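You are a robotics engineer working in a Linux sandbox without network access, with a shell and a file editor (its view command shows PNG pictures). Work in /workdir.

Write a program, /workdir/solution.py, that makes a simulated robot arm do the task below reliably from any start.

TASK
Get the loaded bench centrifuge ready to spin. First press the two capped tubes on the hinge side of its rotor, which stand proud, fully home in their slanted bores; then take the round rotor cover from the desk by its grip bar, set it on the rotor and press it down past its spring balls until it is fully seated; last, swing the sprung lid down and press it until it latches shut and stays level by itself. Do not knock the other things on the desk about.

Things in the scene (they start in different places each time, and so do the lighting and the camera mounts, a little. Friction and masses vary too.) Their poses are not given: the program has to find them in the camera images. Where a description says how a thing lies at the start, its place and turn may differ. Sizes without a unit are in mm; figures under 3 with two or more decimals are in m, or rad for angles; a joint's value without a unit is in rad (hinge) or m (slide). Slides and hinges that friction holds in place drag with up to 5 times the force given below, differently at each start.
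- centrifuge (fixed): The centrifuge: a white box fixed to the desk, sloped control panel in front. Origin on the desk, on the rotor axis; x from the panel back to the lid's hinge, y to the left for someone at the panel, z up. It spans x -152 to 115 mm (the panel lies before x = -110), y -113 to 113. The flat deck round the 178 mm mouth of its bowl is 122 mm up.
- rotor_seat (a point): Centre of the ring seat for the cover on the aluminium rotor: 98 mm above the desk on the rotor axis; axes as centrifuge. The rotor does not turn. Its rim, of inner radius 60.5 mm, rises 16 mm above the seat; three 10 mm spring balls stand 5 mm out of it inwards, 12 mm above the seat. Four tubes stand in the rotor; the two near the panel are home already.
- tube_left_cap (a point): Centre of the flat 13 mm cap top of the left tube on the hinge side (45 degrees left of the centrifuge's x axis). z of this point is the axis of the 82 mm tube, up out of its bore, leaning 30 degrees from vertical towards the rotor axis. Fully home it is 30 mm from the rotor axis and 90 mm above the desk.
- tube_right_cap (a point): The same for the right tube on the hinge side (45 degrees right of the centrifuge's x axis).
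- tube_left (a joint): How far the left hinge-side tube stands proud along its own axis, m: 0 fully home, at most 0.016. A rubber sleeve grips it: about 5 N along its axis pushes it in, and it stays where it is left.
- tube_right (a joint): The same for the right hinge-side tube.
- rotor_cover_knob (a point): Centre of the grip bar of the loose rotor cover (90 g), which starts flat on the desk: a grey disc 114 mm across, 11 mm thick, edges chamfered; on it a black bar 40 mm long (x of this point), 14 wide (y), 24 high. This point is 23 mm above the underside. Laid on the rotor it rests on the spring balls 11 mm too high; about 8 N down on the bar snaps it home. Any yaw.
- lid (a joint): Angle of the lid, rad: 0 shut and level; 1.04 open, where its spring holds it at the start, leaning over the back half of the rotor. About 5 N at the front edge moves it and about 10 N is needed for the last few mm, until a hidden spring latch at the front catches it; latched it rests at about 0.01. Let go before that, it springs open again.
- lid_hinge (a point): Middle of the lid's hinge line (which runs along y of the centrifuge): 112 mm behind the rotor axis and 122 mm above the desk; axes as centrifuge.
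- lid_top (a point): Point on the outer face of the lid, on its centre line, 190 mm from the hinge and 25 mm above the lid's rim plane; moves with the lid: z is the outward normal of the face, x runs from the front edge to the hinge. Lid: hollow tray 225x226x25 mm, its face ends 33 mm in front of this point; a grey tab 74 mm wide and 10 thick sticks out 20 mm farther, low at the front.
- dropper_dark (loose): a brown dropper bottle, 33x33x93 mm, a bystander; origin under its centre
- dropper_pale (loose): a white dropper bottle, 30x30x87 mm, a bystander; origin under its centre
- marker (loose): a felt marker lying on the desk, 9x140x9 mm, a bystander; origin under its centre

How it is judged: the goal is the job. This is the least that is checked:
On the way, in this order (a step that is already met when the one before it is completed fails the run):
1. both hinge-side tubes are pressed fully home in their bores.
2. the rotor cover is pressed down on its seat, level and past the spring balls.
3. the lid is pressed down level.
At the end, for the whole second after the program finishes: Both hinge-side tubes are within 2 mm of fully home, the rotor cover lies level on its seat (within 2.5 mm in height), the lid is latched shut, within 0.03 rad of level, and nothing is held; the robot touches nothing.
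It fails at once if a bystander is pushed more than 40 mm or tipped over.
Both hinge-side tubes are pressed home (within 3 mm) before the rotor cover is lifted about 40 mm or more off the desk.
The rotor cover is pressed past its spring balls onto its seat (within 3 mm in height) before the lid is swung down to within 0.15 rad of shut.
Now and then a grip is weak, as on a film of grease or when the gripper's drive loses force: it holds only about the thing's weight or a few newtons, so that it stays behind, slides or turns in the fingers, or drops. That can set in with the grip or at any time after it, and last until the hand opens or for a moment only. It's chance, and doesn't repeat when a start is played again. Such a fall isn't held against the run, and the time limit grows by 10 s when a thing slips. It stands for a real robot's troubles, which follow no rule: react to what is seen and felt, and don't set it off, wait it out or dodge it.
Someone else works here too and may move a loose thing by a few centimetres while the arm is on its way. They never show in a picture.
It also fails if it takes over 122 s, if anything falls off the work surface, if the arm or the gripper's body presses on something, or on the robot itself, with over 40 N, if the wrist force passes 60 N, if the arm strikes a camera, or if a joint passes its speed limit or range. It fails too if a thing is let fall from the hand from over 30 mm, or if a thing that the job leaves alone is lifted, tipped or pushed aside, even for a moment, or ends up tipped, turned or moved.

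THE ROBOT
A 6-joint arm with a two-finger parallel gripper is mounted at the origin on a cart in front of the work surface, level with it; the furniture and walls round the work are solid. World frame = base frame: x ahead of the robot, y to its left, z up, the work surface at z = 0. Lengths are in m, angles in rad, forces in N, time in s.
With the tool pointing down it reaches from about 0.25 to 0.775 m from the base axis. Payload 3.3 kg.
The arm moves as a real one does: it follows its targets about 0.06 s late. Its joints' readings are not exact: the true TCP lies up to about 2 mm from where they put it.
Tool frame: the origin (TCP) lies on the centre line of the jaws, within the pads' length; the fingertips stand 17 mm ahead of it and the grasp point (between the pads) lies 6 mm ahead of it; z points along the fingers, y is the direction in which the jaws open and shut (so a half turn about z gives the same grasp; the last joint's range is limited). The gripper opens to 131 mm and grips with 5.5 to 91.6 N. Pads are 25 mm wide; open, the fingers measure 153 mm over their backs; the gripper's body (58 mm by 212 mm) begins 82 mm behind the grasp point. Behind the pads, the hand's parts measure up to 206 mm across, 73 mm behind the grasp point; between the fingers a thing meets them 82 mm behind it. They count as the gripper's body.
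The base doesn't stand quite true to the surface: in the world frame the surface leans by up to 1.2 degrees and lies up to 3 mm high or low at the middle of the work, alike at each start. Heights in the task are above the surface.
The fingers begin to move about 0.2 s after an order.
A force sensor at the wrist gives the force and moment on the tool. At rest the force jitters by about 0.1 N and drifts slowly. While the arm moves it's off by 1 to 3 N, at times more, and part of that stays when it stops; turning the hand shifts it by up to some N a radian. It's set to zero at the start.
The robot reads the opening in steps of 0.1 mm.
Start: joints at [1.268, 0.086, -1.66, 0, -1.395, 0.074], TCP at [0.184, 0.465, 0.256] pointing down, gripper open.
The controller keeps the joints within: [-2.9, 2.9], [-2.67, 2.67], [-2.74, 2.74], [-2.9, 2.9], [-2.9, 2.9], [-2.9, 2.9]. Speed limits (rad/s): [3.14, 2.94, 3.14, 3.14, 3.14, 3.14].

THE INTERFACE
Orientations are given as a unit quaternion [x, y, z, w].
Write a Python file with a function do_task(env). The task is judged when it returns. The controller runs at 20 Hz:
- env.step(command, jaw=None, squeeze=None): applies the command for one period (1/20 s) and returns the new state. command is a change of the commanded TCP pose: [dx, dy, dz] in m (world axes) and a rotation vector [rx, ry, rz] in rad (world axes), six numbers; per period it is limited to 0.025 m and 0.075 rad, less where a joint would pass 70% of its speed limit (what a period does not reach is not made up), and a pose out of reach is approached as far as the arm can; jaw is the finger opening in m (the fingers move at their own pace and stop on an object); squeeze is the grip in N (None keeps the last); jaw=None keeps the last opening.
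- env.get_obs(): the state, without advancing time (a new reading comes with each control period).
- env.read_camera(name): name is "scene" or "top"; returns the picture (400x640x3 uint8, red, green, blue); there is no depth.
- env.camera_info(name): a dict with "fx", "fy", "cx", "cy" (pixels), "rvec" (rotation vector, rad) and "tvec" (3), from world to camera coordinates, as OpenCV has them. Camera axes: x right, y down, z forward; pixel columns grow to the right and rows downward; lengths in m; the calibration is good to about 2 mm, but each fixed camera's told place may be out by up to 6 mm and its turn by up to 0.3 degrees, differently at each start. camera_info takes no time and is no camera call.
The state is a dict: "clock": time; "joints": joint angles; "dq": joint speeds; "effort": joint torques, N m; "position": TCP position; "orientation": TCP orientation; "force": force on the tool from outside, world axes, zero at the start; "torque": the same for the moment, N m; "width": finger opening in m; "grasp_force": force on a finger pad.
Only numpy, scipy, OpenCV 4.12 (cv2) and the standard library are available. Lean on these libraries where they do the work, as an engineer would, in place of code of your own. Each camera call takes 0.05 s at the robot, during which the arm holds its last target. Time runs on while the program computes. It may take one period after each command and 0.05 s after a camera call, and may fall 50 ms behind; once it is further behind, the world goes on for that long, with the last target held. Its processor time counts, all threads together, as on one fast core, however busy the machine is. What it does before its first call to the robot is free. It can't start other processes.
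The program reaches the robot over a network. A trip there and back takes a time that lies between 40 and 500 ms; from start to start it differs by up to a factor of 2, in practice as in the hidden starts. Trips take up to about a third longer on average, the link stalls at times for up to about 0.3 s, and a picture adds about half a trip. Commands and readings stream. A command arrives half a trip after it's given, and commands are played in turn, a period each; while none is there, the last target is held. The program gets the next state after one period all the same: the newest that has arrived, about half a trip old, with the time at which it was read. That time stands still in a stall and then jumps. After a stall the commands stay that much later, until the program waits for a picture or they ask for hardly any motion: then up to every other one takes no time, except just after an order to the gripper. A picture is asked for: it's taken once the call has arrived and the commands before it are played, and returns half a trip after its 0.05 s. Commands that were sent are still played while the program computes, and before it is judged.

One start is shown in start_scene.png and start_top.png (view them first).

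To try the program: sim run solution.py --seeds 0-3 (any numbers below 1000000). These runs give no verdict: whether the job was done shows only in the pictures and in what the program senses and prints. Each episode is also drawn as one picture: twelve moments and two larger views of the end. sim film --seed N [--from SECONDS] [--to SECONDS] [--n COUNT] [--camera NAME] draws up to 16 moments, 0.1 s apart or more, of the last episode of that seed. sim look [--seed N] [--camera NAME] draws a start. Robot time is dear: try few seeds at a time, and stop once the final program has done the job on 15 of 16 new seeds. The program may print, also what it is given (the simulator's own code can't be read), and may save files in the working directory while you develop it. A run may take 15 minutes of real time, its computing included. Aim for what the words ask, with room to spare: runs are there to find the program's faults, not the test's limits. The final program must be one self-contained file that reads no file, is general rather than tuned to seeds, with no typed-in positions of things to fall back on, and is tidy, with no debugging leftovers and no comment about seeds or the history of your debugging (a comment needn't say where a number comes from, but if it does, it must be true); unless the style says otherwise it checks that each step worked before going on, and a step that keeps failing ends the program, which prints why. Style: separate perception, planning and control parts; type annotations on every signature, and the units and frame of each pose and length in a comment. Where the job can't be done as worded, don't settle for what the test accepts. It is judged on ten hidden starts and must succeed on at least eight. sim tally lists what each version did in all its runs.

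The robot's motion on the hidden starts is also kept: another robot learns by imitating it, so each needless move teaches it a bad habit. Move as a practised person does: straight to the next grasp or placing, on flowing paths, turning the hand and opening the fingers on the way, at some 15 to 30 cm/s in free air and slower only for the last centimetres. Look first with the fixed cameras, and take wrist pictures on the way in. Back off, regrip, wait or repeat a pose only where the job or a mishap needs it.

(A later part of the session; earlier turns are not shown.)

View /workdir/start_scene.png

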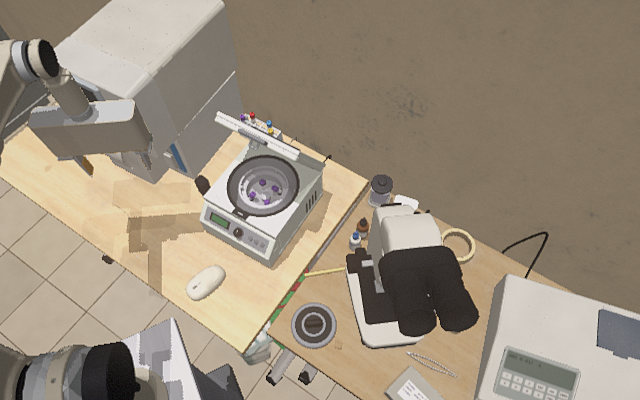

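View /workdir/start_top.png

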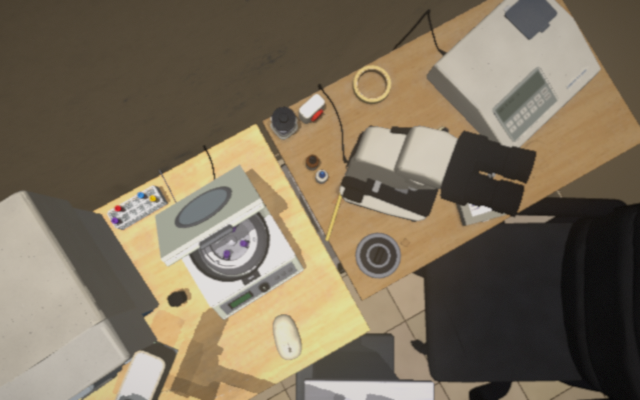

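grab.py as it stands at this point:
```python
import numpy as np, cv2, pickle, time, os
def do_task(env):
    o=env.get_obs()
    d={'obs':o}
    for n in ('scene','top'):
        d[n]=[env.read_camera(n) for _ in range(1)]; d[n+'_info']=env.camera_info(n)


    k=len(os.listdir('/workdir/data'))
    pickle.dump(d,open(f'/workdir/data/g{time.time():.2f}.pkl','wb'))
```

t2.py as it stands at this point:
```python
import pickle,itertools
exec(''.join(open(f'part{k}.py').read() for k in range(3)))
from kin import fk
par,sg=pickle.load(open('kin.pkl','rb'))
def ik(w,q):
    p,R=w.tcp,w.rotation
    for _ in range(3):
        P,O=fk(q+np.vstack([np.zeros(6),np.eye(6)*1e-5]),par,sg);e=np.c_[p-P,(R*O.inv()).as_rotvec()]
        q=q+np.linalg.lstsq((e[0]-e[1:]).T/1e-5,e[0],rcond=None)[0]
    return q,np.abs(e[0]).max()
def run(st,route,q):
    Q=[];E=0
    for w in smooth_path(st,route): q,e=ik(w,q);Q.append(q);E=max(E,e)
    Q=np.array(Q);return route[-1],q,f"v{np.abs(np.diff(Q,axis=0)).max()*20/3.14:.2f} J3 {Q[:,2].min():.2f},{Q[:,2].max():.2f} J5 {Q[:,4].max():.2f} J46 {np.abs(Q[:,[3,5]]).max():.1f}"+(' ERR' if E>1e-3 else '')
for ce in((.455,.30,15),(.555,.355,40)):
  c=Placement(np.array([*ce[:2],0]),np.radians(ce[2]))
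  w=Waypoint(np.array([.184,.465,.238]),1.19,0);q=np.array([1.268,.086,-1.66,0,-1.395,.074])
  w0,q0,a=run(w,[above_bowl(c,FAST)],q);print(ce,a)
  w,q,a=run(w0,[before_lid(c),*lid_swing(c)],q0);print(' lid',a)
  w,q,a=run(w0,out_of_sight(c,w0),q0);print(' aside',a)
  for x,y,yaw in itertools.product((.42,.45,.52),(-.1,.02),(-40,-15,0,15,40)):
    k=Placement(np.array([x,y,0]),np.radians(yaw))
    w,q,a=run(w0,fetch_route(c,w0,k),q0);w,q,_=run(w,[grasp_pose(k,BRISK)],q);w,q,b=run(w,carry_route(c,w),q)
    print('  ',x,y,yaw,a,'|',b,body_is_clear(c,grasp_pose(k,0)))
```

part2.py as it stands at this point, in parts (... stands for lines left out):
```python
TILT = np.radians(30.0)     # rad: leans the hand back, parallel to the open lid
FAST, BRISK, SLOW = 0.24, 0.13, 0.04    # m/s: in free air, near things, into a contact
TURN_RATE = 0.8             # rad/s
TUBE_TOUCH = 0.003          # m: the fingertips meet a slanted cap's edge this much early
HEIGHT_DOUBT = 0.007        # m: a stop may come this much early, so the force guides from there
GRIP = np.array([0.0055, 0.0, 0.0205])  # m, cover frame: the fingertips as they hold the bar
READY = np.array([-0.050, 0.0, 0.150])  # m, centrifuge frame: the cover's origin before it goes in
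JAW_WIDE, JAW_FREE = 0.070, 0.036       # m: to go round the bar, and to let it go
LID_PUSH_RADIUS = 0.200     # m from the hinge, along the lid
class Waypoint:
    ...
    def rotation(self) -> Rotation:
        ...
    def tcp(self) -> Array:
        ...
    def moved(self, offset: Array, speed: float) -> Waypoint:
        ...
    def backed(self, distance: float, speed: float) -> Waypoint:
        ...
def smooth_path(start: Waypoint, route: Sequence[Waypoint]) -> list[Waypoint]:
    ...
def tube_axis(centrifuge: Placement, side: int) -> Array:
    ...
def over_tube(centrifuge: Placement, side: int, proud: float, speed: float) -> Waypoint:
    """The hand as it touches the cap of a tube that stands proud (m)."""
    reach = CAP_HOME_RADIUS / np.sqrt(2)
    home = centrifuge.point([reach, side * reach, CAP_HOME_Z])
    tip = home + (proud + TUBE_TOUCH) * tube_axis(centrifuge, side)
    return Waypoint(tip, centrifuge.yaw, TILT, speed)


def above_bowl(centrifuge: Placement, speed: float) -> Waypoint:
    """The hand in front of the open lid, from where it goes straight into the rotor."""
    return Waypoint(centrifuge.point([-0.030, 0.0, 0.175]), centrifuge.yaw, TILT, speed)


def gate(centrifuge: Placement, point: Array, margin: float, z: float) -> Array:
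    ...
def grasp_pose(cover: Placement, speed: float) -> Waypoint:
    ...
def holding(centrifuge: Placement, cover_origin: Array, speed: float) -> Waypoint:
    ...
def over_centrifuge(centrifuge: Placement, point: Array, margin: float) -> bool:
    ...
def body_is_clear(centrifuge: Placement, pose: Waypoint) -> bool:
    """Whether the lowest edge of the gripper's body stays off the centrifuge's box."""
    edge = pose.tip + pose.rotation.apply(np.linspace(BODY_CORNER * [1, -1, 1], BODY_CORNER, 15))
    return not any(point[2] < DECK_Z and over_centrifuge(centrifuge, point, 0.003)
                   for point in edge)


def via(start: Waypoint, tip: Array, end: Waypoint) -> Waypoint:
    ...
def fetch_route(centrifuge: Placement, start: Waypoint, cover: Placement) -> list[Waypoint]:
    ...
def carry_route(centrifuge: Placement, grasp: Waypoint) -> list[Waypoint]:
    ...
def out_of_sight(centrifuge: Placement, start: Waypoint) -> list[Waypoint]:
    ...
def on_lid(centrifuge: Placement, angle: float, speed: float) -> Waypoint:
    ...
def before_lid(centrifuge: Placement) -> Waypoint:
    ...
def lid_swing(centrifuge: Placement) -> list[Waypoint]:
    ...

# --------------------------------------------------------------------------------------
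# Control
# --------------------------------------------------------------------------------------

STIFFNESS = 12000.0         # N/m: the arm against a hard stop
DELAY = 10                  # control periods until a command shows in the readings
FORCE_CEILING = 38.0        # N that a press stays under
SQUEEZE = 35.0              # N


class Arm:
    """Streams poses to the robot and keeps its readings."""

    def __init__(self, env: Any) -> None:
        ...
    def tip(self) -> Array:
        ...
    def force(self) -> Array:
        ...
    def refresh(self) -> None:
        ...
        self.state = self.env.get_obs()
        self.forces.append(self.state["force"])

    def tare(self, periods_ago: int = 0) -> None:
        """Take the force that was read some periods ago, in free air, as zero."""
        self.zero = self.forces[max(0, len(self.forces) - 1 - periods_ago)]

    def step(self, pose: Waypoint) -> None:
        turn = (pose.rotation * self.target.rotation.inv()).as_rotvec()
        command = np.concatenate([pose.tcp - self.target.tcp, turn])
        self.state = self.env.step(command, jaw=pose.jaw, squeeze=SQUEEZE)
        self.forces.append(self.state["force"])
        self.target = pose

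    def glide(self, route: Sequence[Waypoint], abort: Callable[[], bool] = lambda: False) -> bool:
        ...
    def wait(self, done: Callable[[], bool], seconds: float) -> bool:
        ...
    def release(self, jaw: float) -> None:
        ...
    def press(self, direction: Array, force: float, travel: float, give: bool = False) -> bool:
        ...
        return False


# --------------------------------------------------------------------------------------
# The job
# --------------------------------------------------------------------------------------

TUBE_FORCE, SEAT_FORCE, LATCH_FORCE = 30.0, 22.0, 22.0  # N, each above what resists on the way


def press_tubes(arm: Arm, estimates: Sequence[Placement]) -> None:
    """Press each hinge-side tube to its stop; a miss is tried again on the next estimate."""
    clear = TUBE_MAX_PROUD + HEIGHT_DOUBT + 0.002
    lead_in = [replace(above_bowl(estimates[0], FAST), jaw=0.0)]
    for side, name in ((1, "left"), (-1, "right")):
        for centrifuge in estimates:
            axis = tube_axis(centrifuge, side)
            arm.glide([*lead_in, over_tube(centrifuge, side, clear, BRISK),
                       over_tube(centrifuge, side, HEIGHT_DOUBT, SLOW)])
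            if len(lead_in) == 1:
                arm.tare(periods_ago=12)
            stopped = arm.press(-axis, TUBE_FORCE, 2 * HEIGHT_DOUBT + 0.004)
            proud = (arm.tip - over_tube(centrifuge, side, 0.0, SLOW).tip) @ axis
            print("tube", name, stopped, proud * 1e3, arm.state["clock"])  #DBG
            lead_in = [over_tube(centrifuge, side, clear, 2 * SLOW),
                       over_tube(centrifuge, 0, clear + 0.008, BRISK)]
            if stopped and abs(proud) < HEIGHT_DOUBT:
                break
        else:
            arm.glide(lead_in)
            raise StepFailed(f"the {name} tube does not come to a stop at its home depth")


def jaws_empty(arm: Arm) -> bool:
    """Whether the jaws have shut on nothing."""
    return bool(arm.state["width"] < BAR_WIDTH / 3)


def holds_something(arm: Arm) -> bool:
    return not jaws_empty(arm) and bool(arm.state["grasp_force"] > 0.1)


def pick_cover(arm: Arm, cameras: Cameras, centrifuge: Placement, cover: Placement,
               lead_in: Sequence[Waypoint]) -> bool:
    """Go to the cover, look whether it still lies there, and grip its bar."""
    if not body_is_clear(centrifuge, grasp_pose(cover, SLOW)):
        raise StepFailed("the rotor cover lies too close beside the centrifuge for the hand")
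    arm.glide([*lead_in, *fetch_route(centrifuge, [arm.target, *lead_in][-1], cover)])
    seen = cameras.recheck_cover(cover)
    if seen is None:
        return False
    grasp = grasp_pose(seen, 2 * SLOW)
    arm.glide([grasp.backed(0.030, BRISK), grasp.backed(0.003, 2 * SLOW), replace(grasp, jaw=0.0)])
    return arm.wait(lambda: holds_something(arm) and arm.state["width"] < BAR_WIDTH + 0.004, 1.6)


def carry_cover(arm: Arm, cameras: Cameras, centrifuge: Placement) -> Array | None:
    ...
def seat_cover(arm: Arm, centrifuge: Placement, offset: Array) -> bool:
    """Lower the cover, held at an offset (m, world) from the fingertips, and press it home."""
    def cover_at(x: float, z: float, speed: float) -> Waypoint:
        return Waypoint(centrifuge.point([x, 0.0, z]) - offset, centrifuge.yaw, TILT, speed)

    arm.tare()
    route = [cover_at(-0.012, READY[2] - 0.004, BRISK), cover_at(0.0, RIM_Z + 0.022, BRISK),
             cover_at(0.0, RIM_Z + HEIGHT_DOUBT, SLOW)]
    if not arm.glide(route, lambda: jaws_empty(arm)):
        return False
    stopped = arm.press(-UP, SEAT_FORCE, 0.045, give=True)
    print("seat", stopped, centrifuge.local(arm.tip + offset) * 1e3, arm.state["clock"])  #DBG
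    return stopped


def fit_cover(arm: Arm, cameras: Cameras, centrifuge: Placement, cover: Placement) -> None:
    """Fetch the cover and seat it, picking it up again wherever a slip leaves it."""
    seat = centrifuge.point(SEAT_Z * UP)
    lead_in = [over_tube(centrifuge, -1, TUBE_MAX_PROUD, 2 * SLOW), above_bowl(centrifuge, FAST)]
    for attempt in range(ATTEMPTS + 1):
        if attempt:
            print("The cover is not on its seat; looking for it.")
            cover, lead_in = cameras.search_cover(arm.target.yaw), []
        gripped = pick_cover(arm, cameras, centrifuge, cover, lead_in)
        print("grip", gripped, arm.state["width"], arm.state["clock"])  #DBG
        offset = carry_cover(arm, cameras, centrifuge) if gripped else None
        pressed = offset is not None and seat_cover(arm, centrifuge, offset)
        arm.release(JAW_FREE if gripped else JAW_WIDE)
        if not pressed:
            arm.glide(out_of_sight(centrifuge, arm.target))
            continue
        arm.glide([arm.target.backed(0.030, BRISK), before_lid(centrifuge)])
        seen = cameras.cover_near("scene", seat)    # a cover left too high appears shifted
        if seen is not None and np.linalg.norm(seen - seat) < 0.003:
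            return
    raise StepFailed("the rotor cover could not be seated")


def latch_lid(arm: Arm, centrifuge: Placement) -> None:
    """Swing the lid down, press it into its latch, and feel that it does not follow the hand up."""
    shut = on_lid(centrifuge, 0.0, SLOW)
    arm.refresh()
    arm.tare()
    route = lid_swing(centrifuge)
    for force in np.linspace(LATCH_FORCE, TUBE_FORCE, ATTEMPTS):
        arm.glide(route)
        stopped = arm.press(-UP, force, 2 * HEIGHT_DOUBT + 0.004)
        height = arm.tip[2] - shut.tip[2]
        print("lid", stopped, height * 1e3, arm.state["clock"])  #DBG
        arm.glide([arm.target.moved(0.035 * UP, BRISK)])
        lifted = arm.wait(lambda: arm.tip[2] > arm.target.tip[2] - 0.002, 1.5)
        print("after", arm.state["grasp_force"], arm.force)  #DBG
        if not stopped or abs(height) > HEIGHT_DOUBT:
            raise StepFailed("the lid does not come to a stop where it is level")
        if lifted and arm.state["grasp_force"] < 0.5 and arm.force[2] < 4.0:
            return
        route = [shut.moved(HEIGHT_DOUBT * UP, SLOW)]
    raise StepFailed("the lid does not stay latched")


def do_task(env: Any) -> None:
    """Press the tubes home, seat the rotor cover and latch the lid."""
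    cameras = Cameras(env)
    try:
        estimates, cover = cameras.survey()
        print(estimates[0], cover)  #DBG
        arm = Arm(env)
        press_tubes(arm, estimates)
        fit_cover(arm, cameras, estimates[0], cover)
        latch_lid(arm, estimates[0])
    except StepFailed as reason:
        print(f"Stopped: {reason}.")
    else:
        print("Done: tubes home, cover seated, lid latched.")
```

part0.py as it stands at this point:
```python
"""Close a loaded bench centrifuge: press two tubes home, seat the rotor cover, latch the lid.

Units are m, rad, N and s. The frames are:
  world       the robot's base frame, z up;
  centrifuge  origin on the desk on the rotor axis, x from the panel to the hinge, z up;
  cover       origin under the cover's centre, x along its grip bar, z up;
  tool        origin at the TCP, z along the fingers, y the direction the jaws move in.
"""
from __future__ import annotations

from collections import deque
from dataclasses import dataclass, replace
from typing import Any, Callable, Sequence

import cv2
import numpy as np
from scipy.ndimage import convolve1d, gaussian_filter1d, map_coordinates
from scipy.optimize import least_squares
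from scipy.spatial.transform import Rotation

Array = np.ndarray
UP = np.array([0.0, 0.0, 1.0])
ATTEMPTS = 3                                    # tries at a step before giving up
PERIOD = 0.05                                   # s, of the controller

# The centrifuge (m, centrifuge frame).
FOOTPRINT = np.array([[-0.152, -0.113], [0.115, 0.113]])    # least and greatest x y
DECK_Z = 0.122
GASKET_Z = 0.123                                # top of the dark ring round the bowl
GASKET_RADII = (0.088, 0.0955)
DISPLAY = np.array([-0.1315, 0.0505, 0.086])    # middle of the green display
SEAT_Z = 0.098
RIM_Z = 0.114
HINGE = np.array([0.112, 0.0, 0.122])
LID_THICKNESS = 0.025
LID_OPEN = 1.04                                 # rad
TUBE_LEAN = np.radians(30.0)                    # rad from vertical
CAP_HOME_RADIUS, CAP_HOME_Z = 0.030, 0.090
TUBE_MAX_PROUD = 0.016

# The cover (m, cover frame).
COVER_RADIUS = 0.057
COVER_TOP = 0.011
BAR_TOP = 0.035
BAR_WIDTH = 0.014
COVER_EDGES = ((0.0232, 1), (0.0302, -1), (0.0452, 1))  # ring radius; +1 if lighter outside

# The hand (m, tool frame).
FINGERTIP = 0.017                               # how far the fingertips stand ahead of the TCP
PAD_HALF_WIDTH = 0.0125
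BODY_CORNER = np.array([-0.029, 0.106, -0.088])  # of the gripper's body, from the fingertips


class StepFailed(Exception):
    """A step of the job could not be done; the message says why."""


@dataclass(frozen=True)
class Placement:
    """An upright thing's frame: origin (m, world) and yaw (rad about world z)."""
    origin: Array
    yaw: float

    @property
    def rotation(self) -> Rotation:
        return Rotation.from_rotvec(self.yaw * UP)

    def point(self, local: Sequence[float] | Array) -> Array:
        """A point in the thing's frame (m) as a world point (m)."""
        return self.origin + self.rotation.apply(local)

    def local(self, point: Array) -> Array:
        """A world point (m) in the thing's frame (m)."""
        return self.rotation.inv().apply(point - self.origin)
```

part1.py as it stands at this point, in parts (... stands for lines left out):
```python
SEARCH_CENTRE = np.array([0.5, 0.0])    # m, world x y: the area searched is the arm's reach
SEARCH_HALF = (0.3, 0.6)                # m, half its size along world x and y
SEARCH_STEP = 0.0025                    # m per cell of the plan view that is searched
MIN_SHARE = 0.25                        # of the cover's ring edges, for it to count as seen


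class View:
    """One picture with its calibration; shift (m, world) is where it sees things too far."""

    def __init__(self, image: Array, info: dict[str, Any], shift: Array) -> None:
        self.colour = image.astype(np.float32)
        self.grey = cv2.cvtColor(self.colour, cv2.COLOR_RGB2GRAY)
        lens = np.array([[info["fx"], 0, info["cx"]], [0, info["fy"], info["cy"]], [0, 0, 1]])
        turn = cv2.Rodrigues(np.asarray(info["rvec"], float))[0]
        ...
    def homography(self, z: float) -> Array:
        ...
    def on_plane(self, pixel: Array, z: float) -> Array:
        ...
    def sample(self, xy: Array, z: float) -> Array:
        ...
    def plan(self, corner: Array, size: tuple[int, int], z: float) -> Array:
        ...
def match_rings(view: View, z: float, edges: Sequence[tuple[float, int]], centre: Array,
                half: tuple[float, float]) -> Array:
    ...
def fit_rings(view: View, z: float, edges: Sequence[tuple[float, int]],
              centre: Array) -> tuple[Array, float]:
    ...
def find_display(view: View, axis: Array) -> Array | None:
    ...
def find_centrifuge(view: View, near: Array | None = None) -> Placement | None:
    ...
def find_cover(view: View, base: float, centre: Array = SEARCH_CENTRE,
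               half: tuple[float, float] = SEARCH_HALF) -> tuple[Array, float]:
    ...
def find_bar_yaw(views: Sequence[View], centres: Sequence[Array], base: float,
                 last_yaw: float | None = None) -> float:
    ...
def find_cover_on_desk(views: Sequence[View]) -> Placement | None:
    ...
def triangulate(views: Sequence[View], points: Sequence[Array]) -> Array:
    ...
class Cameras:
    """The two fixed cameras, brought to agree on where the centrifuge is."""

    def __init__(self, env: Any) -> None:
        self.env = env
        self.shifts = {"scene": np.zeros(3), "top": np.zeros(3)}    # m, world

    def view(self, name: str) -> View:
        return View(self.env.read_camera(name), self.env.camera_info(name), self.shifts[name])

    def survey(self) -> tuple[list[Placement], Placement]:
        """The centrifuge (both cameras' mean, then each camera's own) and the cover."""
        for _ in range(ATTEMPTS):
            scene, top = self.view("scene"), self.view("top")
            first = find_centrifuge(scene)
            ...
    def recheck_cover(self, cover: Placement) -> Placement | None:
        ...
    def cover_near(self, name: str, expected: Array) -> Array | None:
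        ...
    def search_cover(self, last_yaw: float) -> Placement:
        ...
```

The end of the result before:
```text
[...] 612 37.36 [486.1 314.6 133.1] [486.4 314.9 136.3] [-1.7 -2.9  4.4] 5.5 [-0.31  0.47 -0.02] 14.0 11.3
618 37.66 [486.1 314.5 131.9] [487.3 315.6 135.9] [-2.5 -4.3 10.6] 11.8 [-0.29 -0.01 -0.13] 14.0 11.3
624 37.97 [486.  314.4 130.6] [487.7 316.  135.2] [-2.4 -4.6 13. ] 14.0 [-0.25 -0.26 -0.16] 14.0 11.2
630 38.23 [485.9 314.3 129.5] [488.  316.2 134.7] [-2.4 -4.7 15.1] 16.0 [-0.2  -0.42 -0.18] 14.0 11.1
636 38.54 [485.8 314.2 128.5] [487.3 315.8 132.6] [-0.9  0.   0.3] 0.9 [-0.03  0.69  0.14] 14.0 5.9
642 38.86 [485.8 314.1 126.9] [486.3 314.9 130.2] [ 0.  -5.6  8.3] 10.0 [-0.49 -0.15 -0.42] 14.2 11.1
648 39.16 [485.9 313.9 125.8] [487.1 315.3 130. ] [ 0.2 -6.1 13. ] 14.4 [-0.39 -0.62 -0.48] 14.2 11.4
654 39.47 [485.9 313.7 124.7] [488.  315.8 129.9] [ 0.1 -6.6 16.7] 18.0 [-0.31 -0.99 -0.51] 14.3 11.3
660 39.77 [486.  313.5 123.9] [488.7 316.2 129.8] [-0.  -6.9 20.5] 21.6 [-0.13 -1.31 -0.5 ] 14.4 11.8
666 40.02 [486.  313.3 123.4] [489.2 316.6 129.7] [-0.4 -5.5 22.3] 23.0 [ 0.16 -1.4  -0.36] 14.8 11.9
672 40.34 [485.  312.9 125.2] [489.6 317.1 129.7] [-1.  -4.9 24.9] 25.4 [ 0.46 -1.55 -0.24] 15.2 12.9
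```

```bash
cd /workdir; python3 - <<'E'
s=''.join(open(f'part{k}.py').read() for k in range(3))
s=''.join(l for l in s.splitlines(True) if '#DBG' not in l)
def rep(a,b):
    global s
    assert s.count(a)==1,a
    s=s.replace(a,b)
def between(a,b,new):
    global s
    i=s.index(a);j=s.index(b,i);s=s[:i]+new+s[j:]
rep('FORCE_CEILING = 38.0        # N that a press stays under','FORCE_CEILING = 35.0        # N that a press aims to stay under')
rep('30.0, 22.0, 22.0','28.0, 20.0, 21.0')
between('    def tare(','    def step(','''    def tare(self, periods: int = 1) -> None:
        """Zero the force on the weakest of the last readings, one of which was in free air."""
        self.zero = min(list(self.forces)[-periods:], key=np.linalg.norm)

''')
rep('''            if len(lead_in) == 1:
                arm.tare(periods_ago=12)
''','''            arm.tare(periods=20)
''')
rep('''            lead_in = [over_tube(centrifuge, side, clear, 2 * SLOW),
                       over_tube(centrifuge, 0, clear + 0.008, BRISK)]
            if stopped and abs(proud) < HEIGHT_DOUBT:
''','''            lead_in = [over_tube(centrifuge, side, clear, 2 * SLOW), between_tubes(centrifuge)]
            if stopped and abs(proud) < HEIGHT_DOUBT:
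                print(f"The {name} tube is at its stop, {proud * 1e3:+.1f} mm from the plan.")
''')
rep('''def above_bowl(''','''def between_tubes(centrifuge: Placement) -> Waypoint:
    """The hand above both caps, on its way from one to the other."""
    return Waypoint(centrifuge.point([0.009, 0.0, 0.121]), centrifuge.yaw, TILT, BRISK)


def above_bowl(''')
rep('''    if not body_is_clear(centrifuge, grasp_pose(cover, SLOW)):
        raise StepFailed("the rotor cover lies too close beside the centrifuge for the hand")
''','')
rep('''    grasp = grasp_pose(seen, 2 * SLOW)
''','''    grasp = grasp_pose(seen, 2 * SLOW)
    if not body_is_clear(centrifuge, grasp):
        raise StepFailed("the rotor cover lies too close beside the centrifuge for the hand")
''')
between('    """Whether the lowest edge','\n\ndef via','''    """Whether the underside of the gripper's body stays off the centrifuge's box."""
    outline = [BODY_CORNER * [x, y, 1] for x in (-1, 1) for y in np.linspace(-1, 1, 15)]
    return not any(point[2] < DECK_Z and over_centrifuge(centrifuge, point, 0.003)
                   for point in pose.tip + pose.rotation.apply(outline))
''')
rep('[-0.029, 0.106, -0.088])  # of','[0.029, 0.106, -0.088])  # of')
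rep('''    stopped = arm.press(-UP, SEAT_FORCE, 0.045, give=True)
    return stopped
''','''    return arm.press(-UP, SEAT_FORCE, 0.045, give=True)
''')
rep('''        if seen is not None and np.linalg.norm(seen - seat) < 0.003:
''','''        error = np.inf if seen is None else np.linalg.norm(seen - seat)
        if error < 0.003:
            print(f"The cover is seated; it is seen {error * 1e3:.1f} mm from the seat's centre.")
''')
rep('''arm.force[2] < 4.0:
''','''arm.force[2] < 4.0:
            print(f"The lid stays latched; it stopped {height * 1e3:+.1f} mm from the plan.")
''')
rep('''def holds_something(arm: Arm) -> bool:
''','''def holds_something(arm: Arm) -> bool:
    """Whether the pads bear on something between them."""
''')
rep('''    def step(self, pose: Waypoint) -> None:
''','''    def step(self, pose: Waypoint) -> None:
        """Command a pose (world) for one period."""
''')
rep('''    def view(self, name: str) -> View:
''','''    def view(self, name: str) -> View:
        """A new picture; the arm holds still for it."""
''')
rep('''    else:
        print("Done: tubes home, cover seated, lid latched.")
''','')
rep('shift (m, world) is where it sees things too far.','shift (m, world) is taken off all that it shows.')
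open('solution.py','w').write(s)
E
cat solution.py; awk 'length>100' solution.py
mkdir -p data0; mv data/* data0/; sim run grab.py --seeds 100-139 | grep -c ran; mkdir -p data1; mv data/* data1/; mv data0/* data/
cat > t4.py <<'E'
import glob,pickle
from solution import *
R=[]
for f in sorted(glob.glob('data1/*')):
    d=pickle.load(open(f,'rb'));V=[View(d[n][0],d[n+'_info'],np.zeros(3)) for n in('scene','top')]
    a=find_centrifuge(V[0]);b=a and find_centrifuge(V[1],a.origin[:2]);k=find_cover_on_desk(V)
    if not(a and b and k): print('FAIL',f,a,b,k);continue
    c=[find_cover(v,0) for v in V];y=[find_bar_yaw([v],[q[0]],0) for v,q in zip(V,c)];e=((GASKET_RADII[1],1),)
    R.append([*a.origin[:2]*1e3,np.degrees(a.yaw),*(a.origin-b.origin)[:2]*1e3,np.degrees(a.yaw-b.yaw),*[fit_rings(v,GASKET_Z,e,p.origin[:2])[1] for v,p in zip(V,(a,b))],*k.origin[:2]*1e3,np.degrees(k.yaw),c[0][1],c[1][1],np.degrees(y[0]-y[1]),body_is_clear(a,grasp_pose(k,0))])
np.set_printoptions(suppress=True,linewidth=200,precision=2);print(len(R));print(np.min(R,0));print(np.max(R,0))
E
python3 t4.py
```

```text
"""Close a loaded bench centrifuge: press two tubes home, seat the rotor cover, latch the lid.

Units are m, rad, N and s. The frames are:
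  world       the robot's base frame, z up;
  centrifuge  origin on the desk on the rotor axis, x from the panel to the hinge, z up;
  cover       origin under the cover's centre, x along its grip bar, z up;
  tool        origin at the TCP, z along the fingers, y the direction the jaws move in.
"""
from __future__ import annotations

from collections import deque
from dataclasses import dataclass, replace
from typing import Any, Callable, Sequence

import cv2
import numpy as np
from scipy.ndimage import convolve1d, gaussian_filter1d, map_coordinates
from scipy.optimize import least_squares
from scipy.spatial.transform import Rotation

Array = np.ndarray
UP = np.array([0.0, 0.0, 1.0])
ATTEMPTS = 3                                    # tries at a step before giving up
PERIOD = 0.05                                   # s, of the controller

# The centrifuge (m, centrifuge frame).
FOOTPRINT = np.array([[-0.152, -0.113], [0.115, 0.113]])    # least and greatest x y
DECK_Z = 0.122
GASKET_Z = 0.123                                # top of the dark ring round the bowl
GASKET_RADII = (0.088, 0.0955)
DISPLAY = np.array([-0.1315, 0.0505, 0.086])    # middle of the green display
SEAT_Z = 0.098
RIM_Z = 0.114
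HINGE = np.array([0.112, 0.0, 0.122])
LID_THICKNESS = 0.025
LID_OPEN = 1.04                                 # rad
TUBE_LEAN = np.radians(30.0)                    # rad from vertical
CAP_HOME_RADIUS, CAP_HOME_Z = 0.030, 0.090
TUBE_MAX_PROUD = 0.016

# The cover (m, cover frame).
COVER_RADIUS = 0.057
COVER_TOP = 0.011
BAR_TOP = 0.035
BAR_WIDTH = 0.014
COVER_EDGES = ((0.0232, 1), (0.0302, -1), (0.0452, 1))  # ring radius; +1 if lighter outside

# The hand (m, tool frame).
FINGERTIP = 0.017                               # how far the fingertips stand ahead of the TCP
PAD_HALF_WIDTH = 0.0125
BODY_CORNER = np.array([0.029, 0.106, -0.088])  # of the gripper's body, from the fingertips


class StepFailed(Exception):
    """A step of the job could not be done; the message says why."""


@dataclass(frozen=True)
class Placement:
    """An upright thing's frame: origin (m, world) and yaw (rad about world z)."""
    origin: Array
    yaw: float

    @property
    def rotation(self) -> Rotation:
        return Rotation.from_rotvec(self.yaw * UP)

    def point(self, local: Sequence[float] | Array) -> Array:
        """A point in the thing's frame (m) as a world point (m)."""
        return self.origin + self.rotation.apply(local)

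    def local(self, point: Array) -> Array:
        """A world point (m) in the thing's frame (m)."""
        return self.rotation.inv().apply(point - self.origin)


# --------------------------------------------------------------------------------------
# Perception
# --------------------------------------------------------------------------------------

SEARCH_CENTRE = np.array([0.5, 0.0])    # m, world x y: the area searched is the arm's reach
SEARCH_HALF = (0.3, 0.6)                # m, half its size along world x and y
SEARCH_STEP = 0.0025                    # m per cell of the plan view that is searched
MIN_SHARE = 0.25                        # of the cover's ring edges, for it to count as seen


class View:
    """One picture with its calibration; shift (m, world) is taken off all that it shows."""

    def __init__(self, image: Array, info: dict[str, Any], shift: Array) -> None:
        self.colour = image.astype(np.float32)
        self.grey = cv2.cvtColor(self.colour, cv2.COLOR_RGB2GRAY)
        lens = np.array([[info["fx"], 0, info["cx"]], [0, info["fy"], info["cy"]], [0, 0, 1]])
        turn = cv2.Rodrigues(np.asarray(info["rvec"], float))[0]
        offset = np.asarray(info["tvec"]) + turn @ shift
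        self.projection = lens @ np.column_stack([turn, offset])
        self.eye = -turn.T @ offset     # m, world

    def homography(self, z: float) -> Array:
        """The map from world x y (m) on the level plane at height z (m) to pixels."""
        return self.projection @ np.array([[1, 0, 0], [0, 1, 0], [0, 0, z], [0, 0, 1]])

    def on_plane(self, pixel: Array, z: float) -> Array:
        """World x y (m) where a pixel's ray meets the level plane at height z (m)."""
        point = np.linalg.solve(self.homography(z), np.append(pixel, 1.0))
        return point[:2] / point[2]

    def sample(self, xy: Array, z: float) -> Array:
        """Grey values at world points x y (m, shape (..., 2)) at height z (m)."""
        pixels = cv2.perspectiveTransform(xy.reshape(-1, 1, 2), self.homography(z))[:, 0]
        values = map_coordinates(self.grey, pixels.T[::-1], order=1, mode="nearest")
        return values.reshape(xy.shape[:-1])

    def plan(self, corner: Array, size: tuple[int, int], z: float) -> Array:
        """Plan view of the plane at height z (m); cell [j, i] is world corner + (i, j) steps."""
        cells = np.array([[SEARCH_STEP, 0, corner[0]], [0, SEARCH_STEP, corner[1]], [0, 0, 1]])
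        return cv2.warpPerspective(self.grey, self.homography(z) @ cells, size,
                                   flags=cv2.INTER_LINEAR | cv2.WARP_INVERSE_MAP,
                                   borderMode=cv2.BORDER_REPLICATE)


def match_rings(view: View, z: float, edges: Sequence[tuple[float, int]], centre: Array,
                half: tuple[float, float]) -> Array:
    """World x y (m) of the best match to concentric edges at height z (m), centre +- half (m).

    Only the direction of the picture's gradients counts, so light and shade matter little.
    """
    reach = int(max(radius for radius, _ in edges) / SEARCH_STEP) + 2
    counts = (np.array(half) / SEARCH_STEP).astype(int) + reach
    corner = centre - counts * SEARCH_STEP
    plan = view.plan(corner, tuple(2 * counts + 1), z)
    slope_x, slope_y = cv2.Sobel(plan, -1, 1, 0), cv2.Sobel(plan, -1, 0, 1)
    strength = cv2.magnitude(slope_x, slope_y) + 40.0
    x, y = np.meshgrid(*[np.arange(-reach, reach + 1) * SEARCH_STEP] * 2)
    r = np.hypot(x, y) + 1e-9
    rings = sum(sign * np.exp(-((r - radius) / SEARCH_STEP) ** 2) for radius, sign in edges)
    score = sum(cv2.matchTemplate(slope / strength, (rings * along / r).astype(np.float32),
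                                  cv2.TM_CCORR) for slope, along in ((slope_x, x), (slope_y, y)))
    return corner + (np.array(cv2.minMaxLoc(score)[3]) + reach) * SEARCH_STEP


def fit_rings(view: View, z: float, edges: Sequence[tuple[float, int]],
              centre: Array) -> tuple[Array, float]:
    """Refine the world x y (m) of concentric edges at height z (m); also the share found."""
    angles = np.linspace(0, 2 * np.pi, 72, endpoint=False)
    rays = np.tile(np.column_stack([np.cos(angles), np.sin(angles)]), (len(edges), 1))
    radii, signs = np.repeat(np.array(edges), len(angles), axis=0).T
    offsets = np.linspace(-0.006, 0.006, 49)
    share = 0.0
    for _ in range(2):
        spokes = centre + rays[:, None] * (radii[:, None] + offsets)[..., None]
        rise = signs[:, None] * gaussian_filter1d(view.sample(spokes, z), 3.0, axis=1, order=1)
        peak = rise.argmax(axis=1)
        found = (rise.max(axis=1) > 1.0) & (np.abs(offsets[peak]) < 0.0045)
        if found.sum() < 12:
            return centre, 0.0
        points, expected = spokes[found, peak[found]], radii[found]
        fit = least_squares(
            lambda c: np.linalg.norm(points - c, axis=1) - expected, centre,
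            loss="cauchy", f_scale=0.0007, xtol=1e-5)
        centre, share = fit.x, float(np.sum(np.abs(fit.fun) < 0.0012)) / len(rays)
    return centre, share


def find_display(view: View, axis: Array) -> Array | None:
    """World x y (m) of the green display that belongs to a rotor axis at world x y (m)."""
    red, green, blue = cv2.split(view.colour)
    mask = (green - np.maximum(red, blue) > 12).astype(np.uint8)
    _, _, stats, pixels = cv2.connectedComponentsWithStats(mask)
    for index in np.argsort(-stats[1:, cv2.CC_STAT_AREA])[:8] + 1:
        place = view.on_plane(pixels[index], DISPLAY[2])
        if abs(np.linalg.norm(place - axis) - np.hypot(*DISPLAY[:2])) < 0.008:
            return place
    return None


def find_centrifuge(view: View, near: Array | None = None) -> Placement | None:
    """The centrifuge as one camera sees it; near is a rough world x y (m) of its axis."""
    edges = ((GASKET_RADII[0], -1), (GASKET_RADII[1], 1))
    centre, half = (SEARCH_CENTRE, SEARCH_HALF) if near is None else (near, (0.025, 0.025))
    axis, share = fit_rings(view, GASKET_Z, edges[1:],
                            match_rings(view, GASKET_Z, edges, centre, half))
    display = find_display(view, axis)
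    if share < 0.3 or display is None:
        return None
    towards = display - axis
    yaw = np.angle(complex(*towards) / complex(*DISPLAY[:2]))
    return Placement(np.append(axis, 0.0), float(yaw))


def find_cover(view: View, base: float, centre: Array = SEARCH_CENTRE,
               half: tuple[float, float] = SEARCH_HALF) -> tuple[Array, float]:
    """World x y (m) of a level cover whose underside is at height base (m); the share seen."""
    z = base + COVER_TOP
    return fit_rings(view, z, COVER_EDGES, match_rings(view, z, COVER_EDGES, centre, half))


def find_bar_yaw(views: Sequence[View], centres: Sequence[Array], base: float,
                 last_yaw: float | None = None) -> float:
    """Yaw (rad, world, modulo pi) of the grip bar: the line along which its shading is even.

    centres are the cover's world x y (m) in each view, base the height (m) of its underside.
    Yaws near last_yaw (rad, world) are favoured, since a shadow's edge can pass for the bar.
    """
    yaws = np.radians(np.arange(-90.0, 90.0, 1.0))
    along = np.column_stack([np.cos(yaws), np.sin(yaws)])[:, None, None]
    across = along[..., ::-1] * [-1, 1]
    u, v = np.meshgrid(np.linspace(-0.013, 0.013, 14), np.linspace(-0.013, 0.013, 27))
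    grid = u[..., None] * along + v[..., None] * across
    score = np.zeros(len(yaws))
    for view, centre in zip(views, centres):
        shade = np.log(view.sample(centre + grid, base + COVER_TOP) + 5.0)
        stripes = np.tanh(np.diff(shade, axis=1) / 0.04).mean(axis=2)
        score += np.square(stripes).sum(axis=1)
    if last_yaw is not None:
        score *= 2.0 + np.cos(2 * (yaws - last_yaw))
    return float(yaws[gaussian_filter1d(score, 3.0, mode="wrap").argmax()])


def find_cover_on_desk(views: Sequence[View]) -> Placement | None:
    """The cover lying on the desk, as the mean of what the views show."""
    centres, shares = zip(*(find_cover(view, 0.0) for view in views))
    if min(shares) < MIN_SHARE or np.ptp(centres, axis=0).max() > 0.03:
        return None
    return Placement(np.append(np.mean(centres, axis=0), 0.0), find_bar_yaw(views, centres, 0.0))


def triangulate(views: Sequence[View], points: Sequence[Array]) -> Array:
    """The world point (m) nearest to the rays from each camera through its world point (m)."""
    rays = [point - view.eye for view, point in zip(views, points)]
    across = [np.eye(3) - np.outer(ray, ray) / (ray @ ray) for ray in rays]
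    return np.linalg.solve(sum(across), sum(a @ point for a, point in zip(across, points)))


class Cameras:
    """The two fixed cameras, brought to agree on where the centrifuge is."""

    def __init__(self, env: Any) -> None:
        self.env = env
        self.shifts = {"scene": np.zeros(3), "top": np.zeros(3)}    # m, world

    def view(self, name: str) -> View:
        """A new picture; the arm holds still for it."""
        return View(self.env.read_camera(name), self.env.camera_info(name), self.shifts[name])

    def survey(self) -> tuple[list[Placement], Placement]:
        """The centrifuge (both cameras' mean, then each camera's own) and the cover."""
        for _ in range(ATTEMPTS):
            scene, top = self.view("scene"), self.view("top")
            first = find_centrifuge(scene)
            second = first and find_centrifuge(top, first.origin[:2])
            cover = second and find_cover_on_desk([scene, top])
            if cover:
                turn = np.angle(np.exp(1j * first.yaw) + np.exp(1j * second.yaw))
                mean = Placement((first.origin + second.origin) / 2, float(turn))
                self.shifts = {"scene": first.origin - mean.origin,
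                               "top": second.origin - mean.origin}
                return [mean, first, second], cover
        raise StepFailed("the cameras do not show the centrifuge and its cover")

    def recheck_cover(self, cover: Placement) -> Placement | None:
        """The cover again, from close by, in case it was moved; None if it is gone."""
        top, base = self.view("top"), cover.origin[2]
        centre, share = find_cover(top, base, cover.origin[:2], (0.09, 0.09))
        if share < MIN_SHARE:
            return None
        moved = np.linalg.norm(centre - cover.origin[:2]) > 0.005
        yaw = find_bar_yaw([top], [centre], base, cover.yaw) if moved else cover.yaw
        return Placement(np.append(centre, base), yaw)

    def cover_near(self, name: str, expected: Array) -> Array | None:
        """World point (m) of the cover's origin, close to and as high as the expected one."""
        centre, share = find_cover(self.view(name), expected[2], expected[:2], (0.03, 0.03))
        return np.append(centre, expected[2]) if share >= MIN_SHARE else None

    def search_cover(self, last_yaw: float) -> Placement:
        """The cover after a mishap, on the desk or the centrifuge; last_yaw (rad) is a hint."""
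        views = [self.view("top"), self.view("scene")]
        guesses = [(*find_cover(view, level), level)
                   for view in views for level in (0.0, DECK_Z / 2, RIM_Z)]
        centre, _, level = max(guesses, key=lambda guess: guess[1])
        origin = np.append(centre, level)
        for reach in (0.05, 0.015):
            finds = [find_cover(view, origin[2], origin[:2], (reach, reach)) for view in views]
            tops = [np.append(centre, origin[2] + COVER_TOP) for centre, _ in finds]
            origin = triangulate(views, tops) - COVER_TOP * UP
        if min(share for _, share in finds) < MIN_SHARE:
            raise StepFailed("the rotor cover is nowhere to be seen with its grip bar up")
        yaw = find_bar_yaw(views, [origin[:2]] * 2, origin[2], last_yaw)
        origin[2] = max(0.0, origin[2] + 0.003)     # rather grip high than strike the disc
        return Placement(origin, yaw)


# --------------------------------------------------------------------------------------
# Planning
# --------------------------------------------------------------------------------------

TILT = np.radians(30.0)     # rad: leans the hand back, parallel to the open lid
FAST, BRISK, SLOW = 0.24, 0.13, 0.04    # m/s: in free air, near things, into a contact
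TURN_RATE = 0.8             # rad/s
TUBE_TOUCH = 0.003          # m: the fingertips meet a slanted cap's edge this much early
< truncated lines 302-401 >
    return Waypoint(cover_origin + centrifuge.rotation.apply(GRIP), centrifuge.yaw, TILT, speed)


def over_centrifuge(centrifuge: Placement, point: Array, margin: float) -> bool:
    """Whether a world point (m) is within a margin (m) of the box, seen from above."""
    place = centrifuge.local(point)[:2]
    return bool(np.all((FOOTPRINT[0] - margin < place) & (place < FOOTPRINT[1] + margin)))


def body_is_clear(centrifuge: Placement, pose: Waypoint) -> bool:
    """Whether the underside of the gripper's body stays off the centrifuge's box."""
    outline = [BODY_CORNER * [x, y, 1] for x in (-1, 1) for y in np.linspace(-1, 1, 15)]
    return not any(point[2] < DECK_Z and over_centrifuge(centrifuge, point, 0.003)
                   for point in pose.tip + pose.rotation.apply(outline))


def via(start: Waypoint, tip: Array, end: Waypoint) -> Waypoint:
    """A pose at tip (m, world) between two others, such that the hand turns evenly."""
    before, after = np.linalg.norm(tip - start.tip), np.linalg.norm(end.tip - tip)
    share = before / (before + after)
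    return Waypoint(tip, start.yaw + share * (end.yaw - start.yaw),
                    start.tilt + share * (end.tilt - start.tilt))


def fetch_route(centrifuge: Placement, start: Waypoint, cover: Placement) -> list[Waypoint]:
    """From a pose clear of the rotor to just short of the cover, opening the jaws."""
    hover = replace(grasp_pose(cover, FAST).backed(0.055, FAST), jaw=JAW_WIDE)
    if hover.tip[2] > DECK_Z or not over_centrifuge(centrifuge, start.tip, 0.02):
        return [hover]
    edge = gate(centrifuge, hover.tip, 0.02, DECK_Z + 0.045)
    return [via(start, edge, hover), hover]


def carry_route(centrifuge: Placement, grasp: Waypoint) -> list[Waypoint]:
    """Back out the way the hand came, rise clear of the deck, and stop short of the lid."""
    ready = holding(centrifuge, centrifuge.point(READY), FAST)
    if grasp.tip[2] > DECK_Z / 2:
        return [grasp.moved((ready.tip[2] - grasp.tip[2]) * UP, BRISK), replace(ready, speed=BRISK)]
    lift = grasp.backed(0.040, BRISK)
    edge = gate(centrifuge, lift.tip, COVER_RADIUS + 0.02, ready.tip[2])
    return [lift, via(lift, edge, ready), ready]


def out_of_sight(centrifuge: Placement, start: Waypoint) -> list[Waypoint]:
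    """Draw the empty hand back so that both cameras see what lies below it."""
    if not over_centrifuge(centrifuge, start.tip, 0.02):
        aside = Waypoint(start.tip + [-0.06, 0.0, 0.07], start.yaw, 2 * TILT / 3)
        return [start.backed(0.030, BRISK), aside]
    aside = Waypoint(centrifuge.point([-0.125, 0.040, 0.260]), centrifuge.yaw, TILT / 2)
    return [start.backed(0.030, BRISK), aside]


def on_lid(centrifuge: Placement, angle: float, speed: float) -> Waypoint:
    """The upright hand with its fingertips' near edge on the lid at an angle (rad)."""
    edge = HINGE + Rotation.from_euler("y", angle).apply([-LID_PUSH_RADIUS, 0.0, LID_THICKNESS])
    return Waypoint(centrifuge.point(edge + [PAD_HALF_WIDTH, 0, 0]), centrifuge.yaw, 0.0, speed)


def before_lid(centrifuge: Placement) -> Waypoint:
    """The hand level with the open lid's tab and in front of it, clear of the scene camera."""
    return Waypoint(centrifuge.point([-0.065, 0.0, 0.335]), centrifuge.yaw, TILT / 2)


def lid_swing(centrifuge: Placement) -> list[Waypoint]:
    """Over the open lid's edge, onto its face, and round the hinge until it is nearly shut."""
    over = [Waypoint(centrifuge.point([x, 0.0, 0.362]), centrifuge.yaw, tilt, jaw=0.0)
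            for x, tilt in ((-0.030, TILT / 4), (0.045, 0.0))]
    last = HEIGHT_DOUBT / LID_PUSH_RADIUS
    angles = np.linspace(LID_OPEN - 0.08, last + 0.10, 10)
    return [*over, on_lid(centrifuge, LID_OPEN + 0.10, BRISK),
            on_lid(centrifuge, angles[0], 2 * SLOW),
            *(on_lid(centrifuge, angle, 0.17) for angle in angles[1:]),
            on_lid(centrifuge, last, SLOW)]


# --------------------------------------------------------------------------------------
# Control
# --------------------------------------------------------------------------------------

STIFFNESS = 12000.0         # N/m: the arm against a hard stop
DELAY = 10                  # control periods until a command shows in the readings
FORCE_CEILING = 35.0        # N that a press aims to stay under
SQUEEZE = 35.0              # N


class Arm:
    """Streams poses to the robot and keeps its readings."""

    def __init__(self, env: Any) -> None:
        self.env = env
        self.state = env.get_obs()
        self.forces: deque[Array] = deque([self.state["force"]], maxlen=40)     # N, world
        self.zero = np.zeros(3)     # N, world: the force reading without contact
        heading = Rotation.from_quat(self.state["orientation"]).apply([1.0, 0.0, 0.0])
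        self.target = Waypoint(self.tip, float(np.arctan2(heading[1], heading[0])),
                               float(np.arcsin(heading[2])))

    @property
    def tip(self) -> Array:
        """The measured middle of the fingertips (m, world)."""
        fingers = Rotation.from_quat(self.state["orientation"]).apply(FINGERTIP * UP)
        return self.state["position"] + fingers

    @property
    def force(self) -> Array:
        """The contact force on the hand (N, world)."""
        return self.state["force"] - self.zero

    def refresh(self) -> None:
        """Take the newest reading, as is needed after a picture."""
        self.state = self.env.get_obs()
        self.forces.append(self.state["force"])

    def tare(self, periods: int = 1) -> None:
        """Zero the force on the weakest of the last readings, one of which was in free air."""
        self.zero = min(list(self.forces)[-periods:], key=np.linalg.norm)

    def step(self, pose: Waypoint) -> None:
        """Command a pose (world) for one period."""
        turn = (pose.rotation * self.target.rotation.inv()).as_rotvec()
        command = np.concatenate([pose.tcp - self.target.tcp, turn])
        self.state = self.env.step(command, jaw=pose.jaw, squeeze=SQUEEZE)
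        self.forces.append(self.state["force"])
        self.target = pose

    def glide(self, route: Sequence[Waypoint], abort: Callable[[], bool] = lambda: False) -> bool:
        """Flow through a route; if abort turns true, brake at once and return False."""
        for pose in smooth_path(self.target, route):
            stride = pose.tip - self.target.tip
            self.step(pose)
            if abort():
                for share in (0.75, 0.5, 0.25):
                    self.step(self.target.moved(share * stride, SLOW))
                return False
        return True

    def wait(self, done: Callable[[], bool], seconds: float) -> bool:
        """Hold still until done, for at most some seconds."""
        for _ in range(round(seconds / PERIOD)):
            if done():
                return True
            self.step(self.target)
        return done()

    def release(self, jaw: float) -> None:
        """Open the jaws to a width (m) and hold still until they have begun to move."""
        for _ in range(round(0.25 / PERIOD)):
            self.step(replace(self.target, jaw=jaw))

    def press(self, direction: Array, force: float, travel: float, give: bool = False) -> bool:
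        """Push along a unit direction (world) until a force (N) answers, within a travel (m).

        Readings come late, so no more travel is ever under way than a hard stop could take.
        With give, the hand also yields to sideways force.
        """
        under_way: deque[float] = deque(maxlen=DELAY - 1)   # m per period
        clock, gone = -1.0, 0.0
        for _ in range(round(15.0 / PERIOD)):
            felt = -self.force @ direction
            if felt >= force or gone >= travel:
                return bool(felt >= force)
            shift = np.zeros(3)
            if self.state["clock"] > clock:
                clock = self.state["clock"]
                room = (FORCE_CEILING - felt) / STIFFNESS
                under_way.append(float(np.clip(room - sum(under_way), 0.0, room / DELAY)))
                gone += under_way[-1]
                shift = under_way[-1] * direction
                if give:
                    shift += (self.force + felt * direction) / (STIFFNESS * DELAY)
            self.step(self.target.moved(shift, SLOW))
        return False


# --------------------------------------------------------------------------------------
# The job
# --------------------------------------------------------------------------------------

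TUBE_FORCE, SEAT_FORCE, LATCH_FORCE = 28.0, 20.0, 21.0  # N, each above what resists on the way


def press_tubes(arm: Arm, estimates: Sequence[Placement]) -> None:
    """Press each hinge-side tube to its stop; a miss is tried again on the next estimate."""
    clear = TUBE_MAX_PROUD + HEIGHT_DOUBT + 0.002
    lead_in = [replace(above_bowl(estimates[0], FAST), jaw=0.0)]
    for side, name in ((1, "left"), (-1, "right")):
        for centrifuge in estimates:
            axis = tube_axis(centrifuge, side)
            arm.glide([*lead_in, over_tube(centrifuge, side, clear, BRISK),
                       over_tube(centrifuge, side, HEIGHT_DOUBT, SLOW)])
            arm.tare(periods=20)
            stopped = arm.press(-axis, TUBE_FORCE, 2 * HEIGHT_DOUBT + 0.004)
            proud = (arm.tip - over_tube(centrifuge, side, 0.0, SLOW).tip) @ axis
            lead_in = [over_tube(centrifuge, side, clear, 2 * SLOW), between_tubes(centrifuge)]
            if stopped and abs(proud) < HEIGHT_DOUBT:
                print(f"The {name} tube is at its stop, {proud * 1e3:+.1f} mm from the plan.")
                break
        else:
            arm.glide(lead_in)
            raise StepFailed(f"the {name} tube does not come to a stop at its home depth")


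def jaws_empty(arm: Arm) -> bool:
    """Whether the jaws have shut on nothing."""
    return bool(arm.state["width"] < BAR_WIDTH / 3)


def holds_something(arm: Arm) -> bool:
    """Whether the pads bear on something between them."""
    return not jaws_empty(arm) and bool(arm.state["grasp_force"] > 0.1)


def pick_cover(arm: Arm, cameras: Cameras, centrifuge: Placement, cover: Placement,
               lead_in: Sequence[Waypoint]) -> bool:
    """Go to the cover, look whether it still lies there, and grip its bar."""
    arm.glide([*lead_in, *fetch_route(centrifuge, [arm.target, *lead_in][-1], cover)])
    seen = cameras.recheck_cover(cover)
    if seen is None:
        return False
    grasp = grasp_pose(seen, 2 * SLOW)
    if not body_is_clear(centrifuge, grasp):
        raise StepFailed("the rotor cover lies too close beside the centrifuge for the hand")
    arm.glide([grasp.backed(0.030, BRISK), grasp.backed(0.003, 2 * SLOW), replace(grasp, jaw=0.0)])
    return arm.wait(lambda: holds_something(arm) and arm.state["width"] < BAR_WIDTH + 0.004, 1.6)


def carry_cover(arm: Arm, cameras: Cameras, centrifuge: Placement) -> Array | None:
    """Bring the cover to the bowl; the offset (m, world) from the fingertips to its origin."""
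    if not arm.glide(carry_route(centrifuge, arm.target), lambda: jaws_empty(arm)):
        return None
    expected = centrifuge.point(READY)
    seen = cameras.cover_near("top", expected)
    arm.refresh()
    if not holds_something(arm):
        return None
    return (expected if seen is None else seen) - arm.tip


def seat_cover(arm: Arm, centrifuge: Placement, offset: Array) -> bool:
    """Lower the cover, held at an offset (m, world) from the fingertips, and press it home."""
    def cover_at(x: float, z: float, speed: float) -> Waypoint:
        return Waypoint(centrifuge.point([x, 0.0, z]) - offset, centrifuge.yaw, TILT, speed)

    arm.tare()
    route = [cover_at(-0.012, READY[2] - 0.004, BRISK), cover_at(0.0, RIM_Z + 0.022, BRISK),
             cover_at(0.0, RIM_Z + HEIGHT_DOUBT, SLOW)]
    if not arm.glide(route, lambda: jaws_empty(arm)):
        return False
    return arm.press(-UP, SEAT_FORCE, 0.045, give=True)


def fit_cover(arm: Arm, cameras: Cameras, centrifuge: Placement, cover: Placement) -> None:
    """Fetch the cover and seat it, picking it up again wherever a slip leaves it."""
    seat = centrifuge.point(SEAT_Z * UP)
    lead_in = [over_tube(centrifuge, -1, TUBE_MAX_PROUD, 2 * SLOW), above_bowl(centrifuge, FAST)]
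    for attempt in range(ATTEMPTS + 1):
        if attempt:
            print("The cover is not on its seat; looking for it.")
            cover, lead_in = cameras.search_cover(arm.target.yaw), []
        gripped = pick_cover(arm, cameras, centrifuge, cover, lead_in)
        offset = carry_cover(arm, cameras, centrifuge) if gripped else None
        pressed = offset is not None and seat_cover(arm, centrifuge, offset)
        arm.release(JAW_FREE if gripped else JAW_WIDE)
        if not pressed:
            arm.glide(out_of_sight(centrifuge, arm.target))
            continue
        arm.glide([arm.target.backed(0.030, BRISK), before_lid(centrifuge)])
        seen = cameras.cover_near("scene", seat)    # a cover left too high appears shifted
        error = np.inf if seen is None else np.linalg.norm(seen - seat)
        if error < 0.003:
            print(f"The cover is seated; it is seen {error * 1e3:.1f} mm from the seat's centre.")
            return
    raise StepFailed("the rotor cover could not be seated")


def latch_lid(arm: Arm, centrifuge: Placement) -> None:
    """Swing the lid down, press it into its latch, and feel that it does not follow the hand up."""
    shut = on_lid(centrifuge, 0.0, SLOW)
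    arm.refresh()
    arm.tare()
    route = lid_swing(centrifuge)
    for force in np.linspace(LATCH_FORCE, TUBE_FORCE, ATTEMPTS):
        arm.glide(route)
        stopped = arm.press(-UP, force, 2 * HEIGHT_DOUBT + 0.004)
        height = arm.tip[2] - shut.tip[2]
        arm.glide([arm.target.moved(0.035 * UP, BRISK)])
        lifted = arm.wait(lambda: arm.tip[2] > arm.target.tip[2] - 0.002, 1.5)
        if not stopped or abs(height) > HEIGHT_DOUBT:
            raise StepFailed("the lid does not come to a stop where it is level")
        if lifted and arm.state["grasp_force"] < 0.5 and arm.force[2] < 4.0:
            print(f"The lid stays latched; it stopped {height * 1e3:+.1f} mm from the plan.")
            return
        route = [shut.moved(HEIGHT_DOUBT * UP, SLOW)]
    raise StepFailed("the lid does not stay latched")


def do_task(env: Any) -> None:
    """Press the tubes home, seat the rotor cover and latch the lid."""
    cameras = Cameras(env)
    try:
        estimates, cover = cameras.survey()
        arm = Arm(env)
        press_tubes(arm, estimates)
        fit_cover(arm, cameras, estimates[0], cover)
        latch_lid(arm, estimates[0])
    except StepFailed as reason:
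        print(f"Stopped: {reason}.")
40
39
[446.33 281.43  22.94 -10.87 -19.44  -1.02   0.6    0.43 451.93 -99.07 -29.     0.81   0.94  -5.     1.  ]
[532.91 352.64  37.26  11.02  15.99   2.85   0.92   0.56 516.48   5.92  38.     0.98   1.     8.     1.  ]
```

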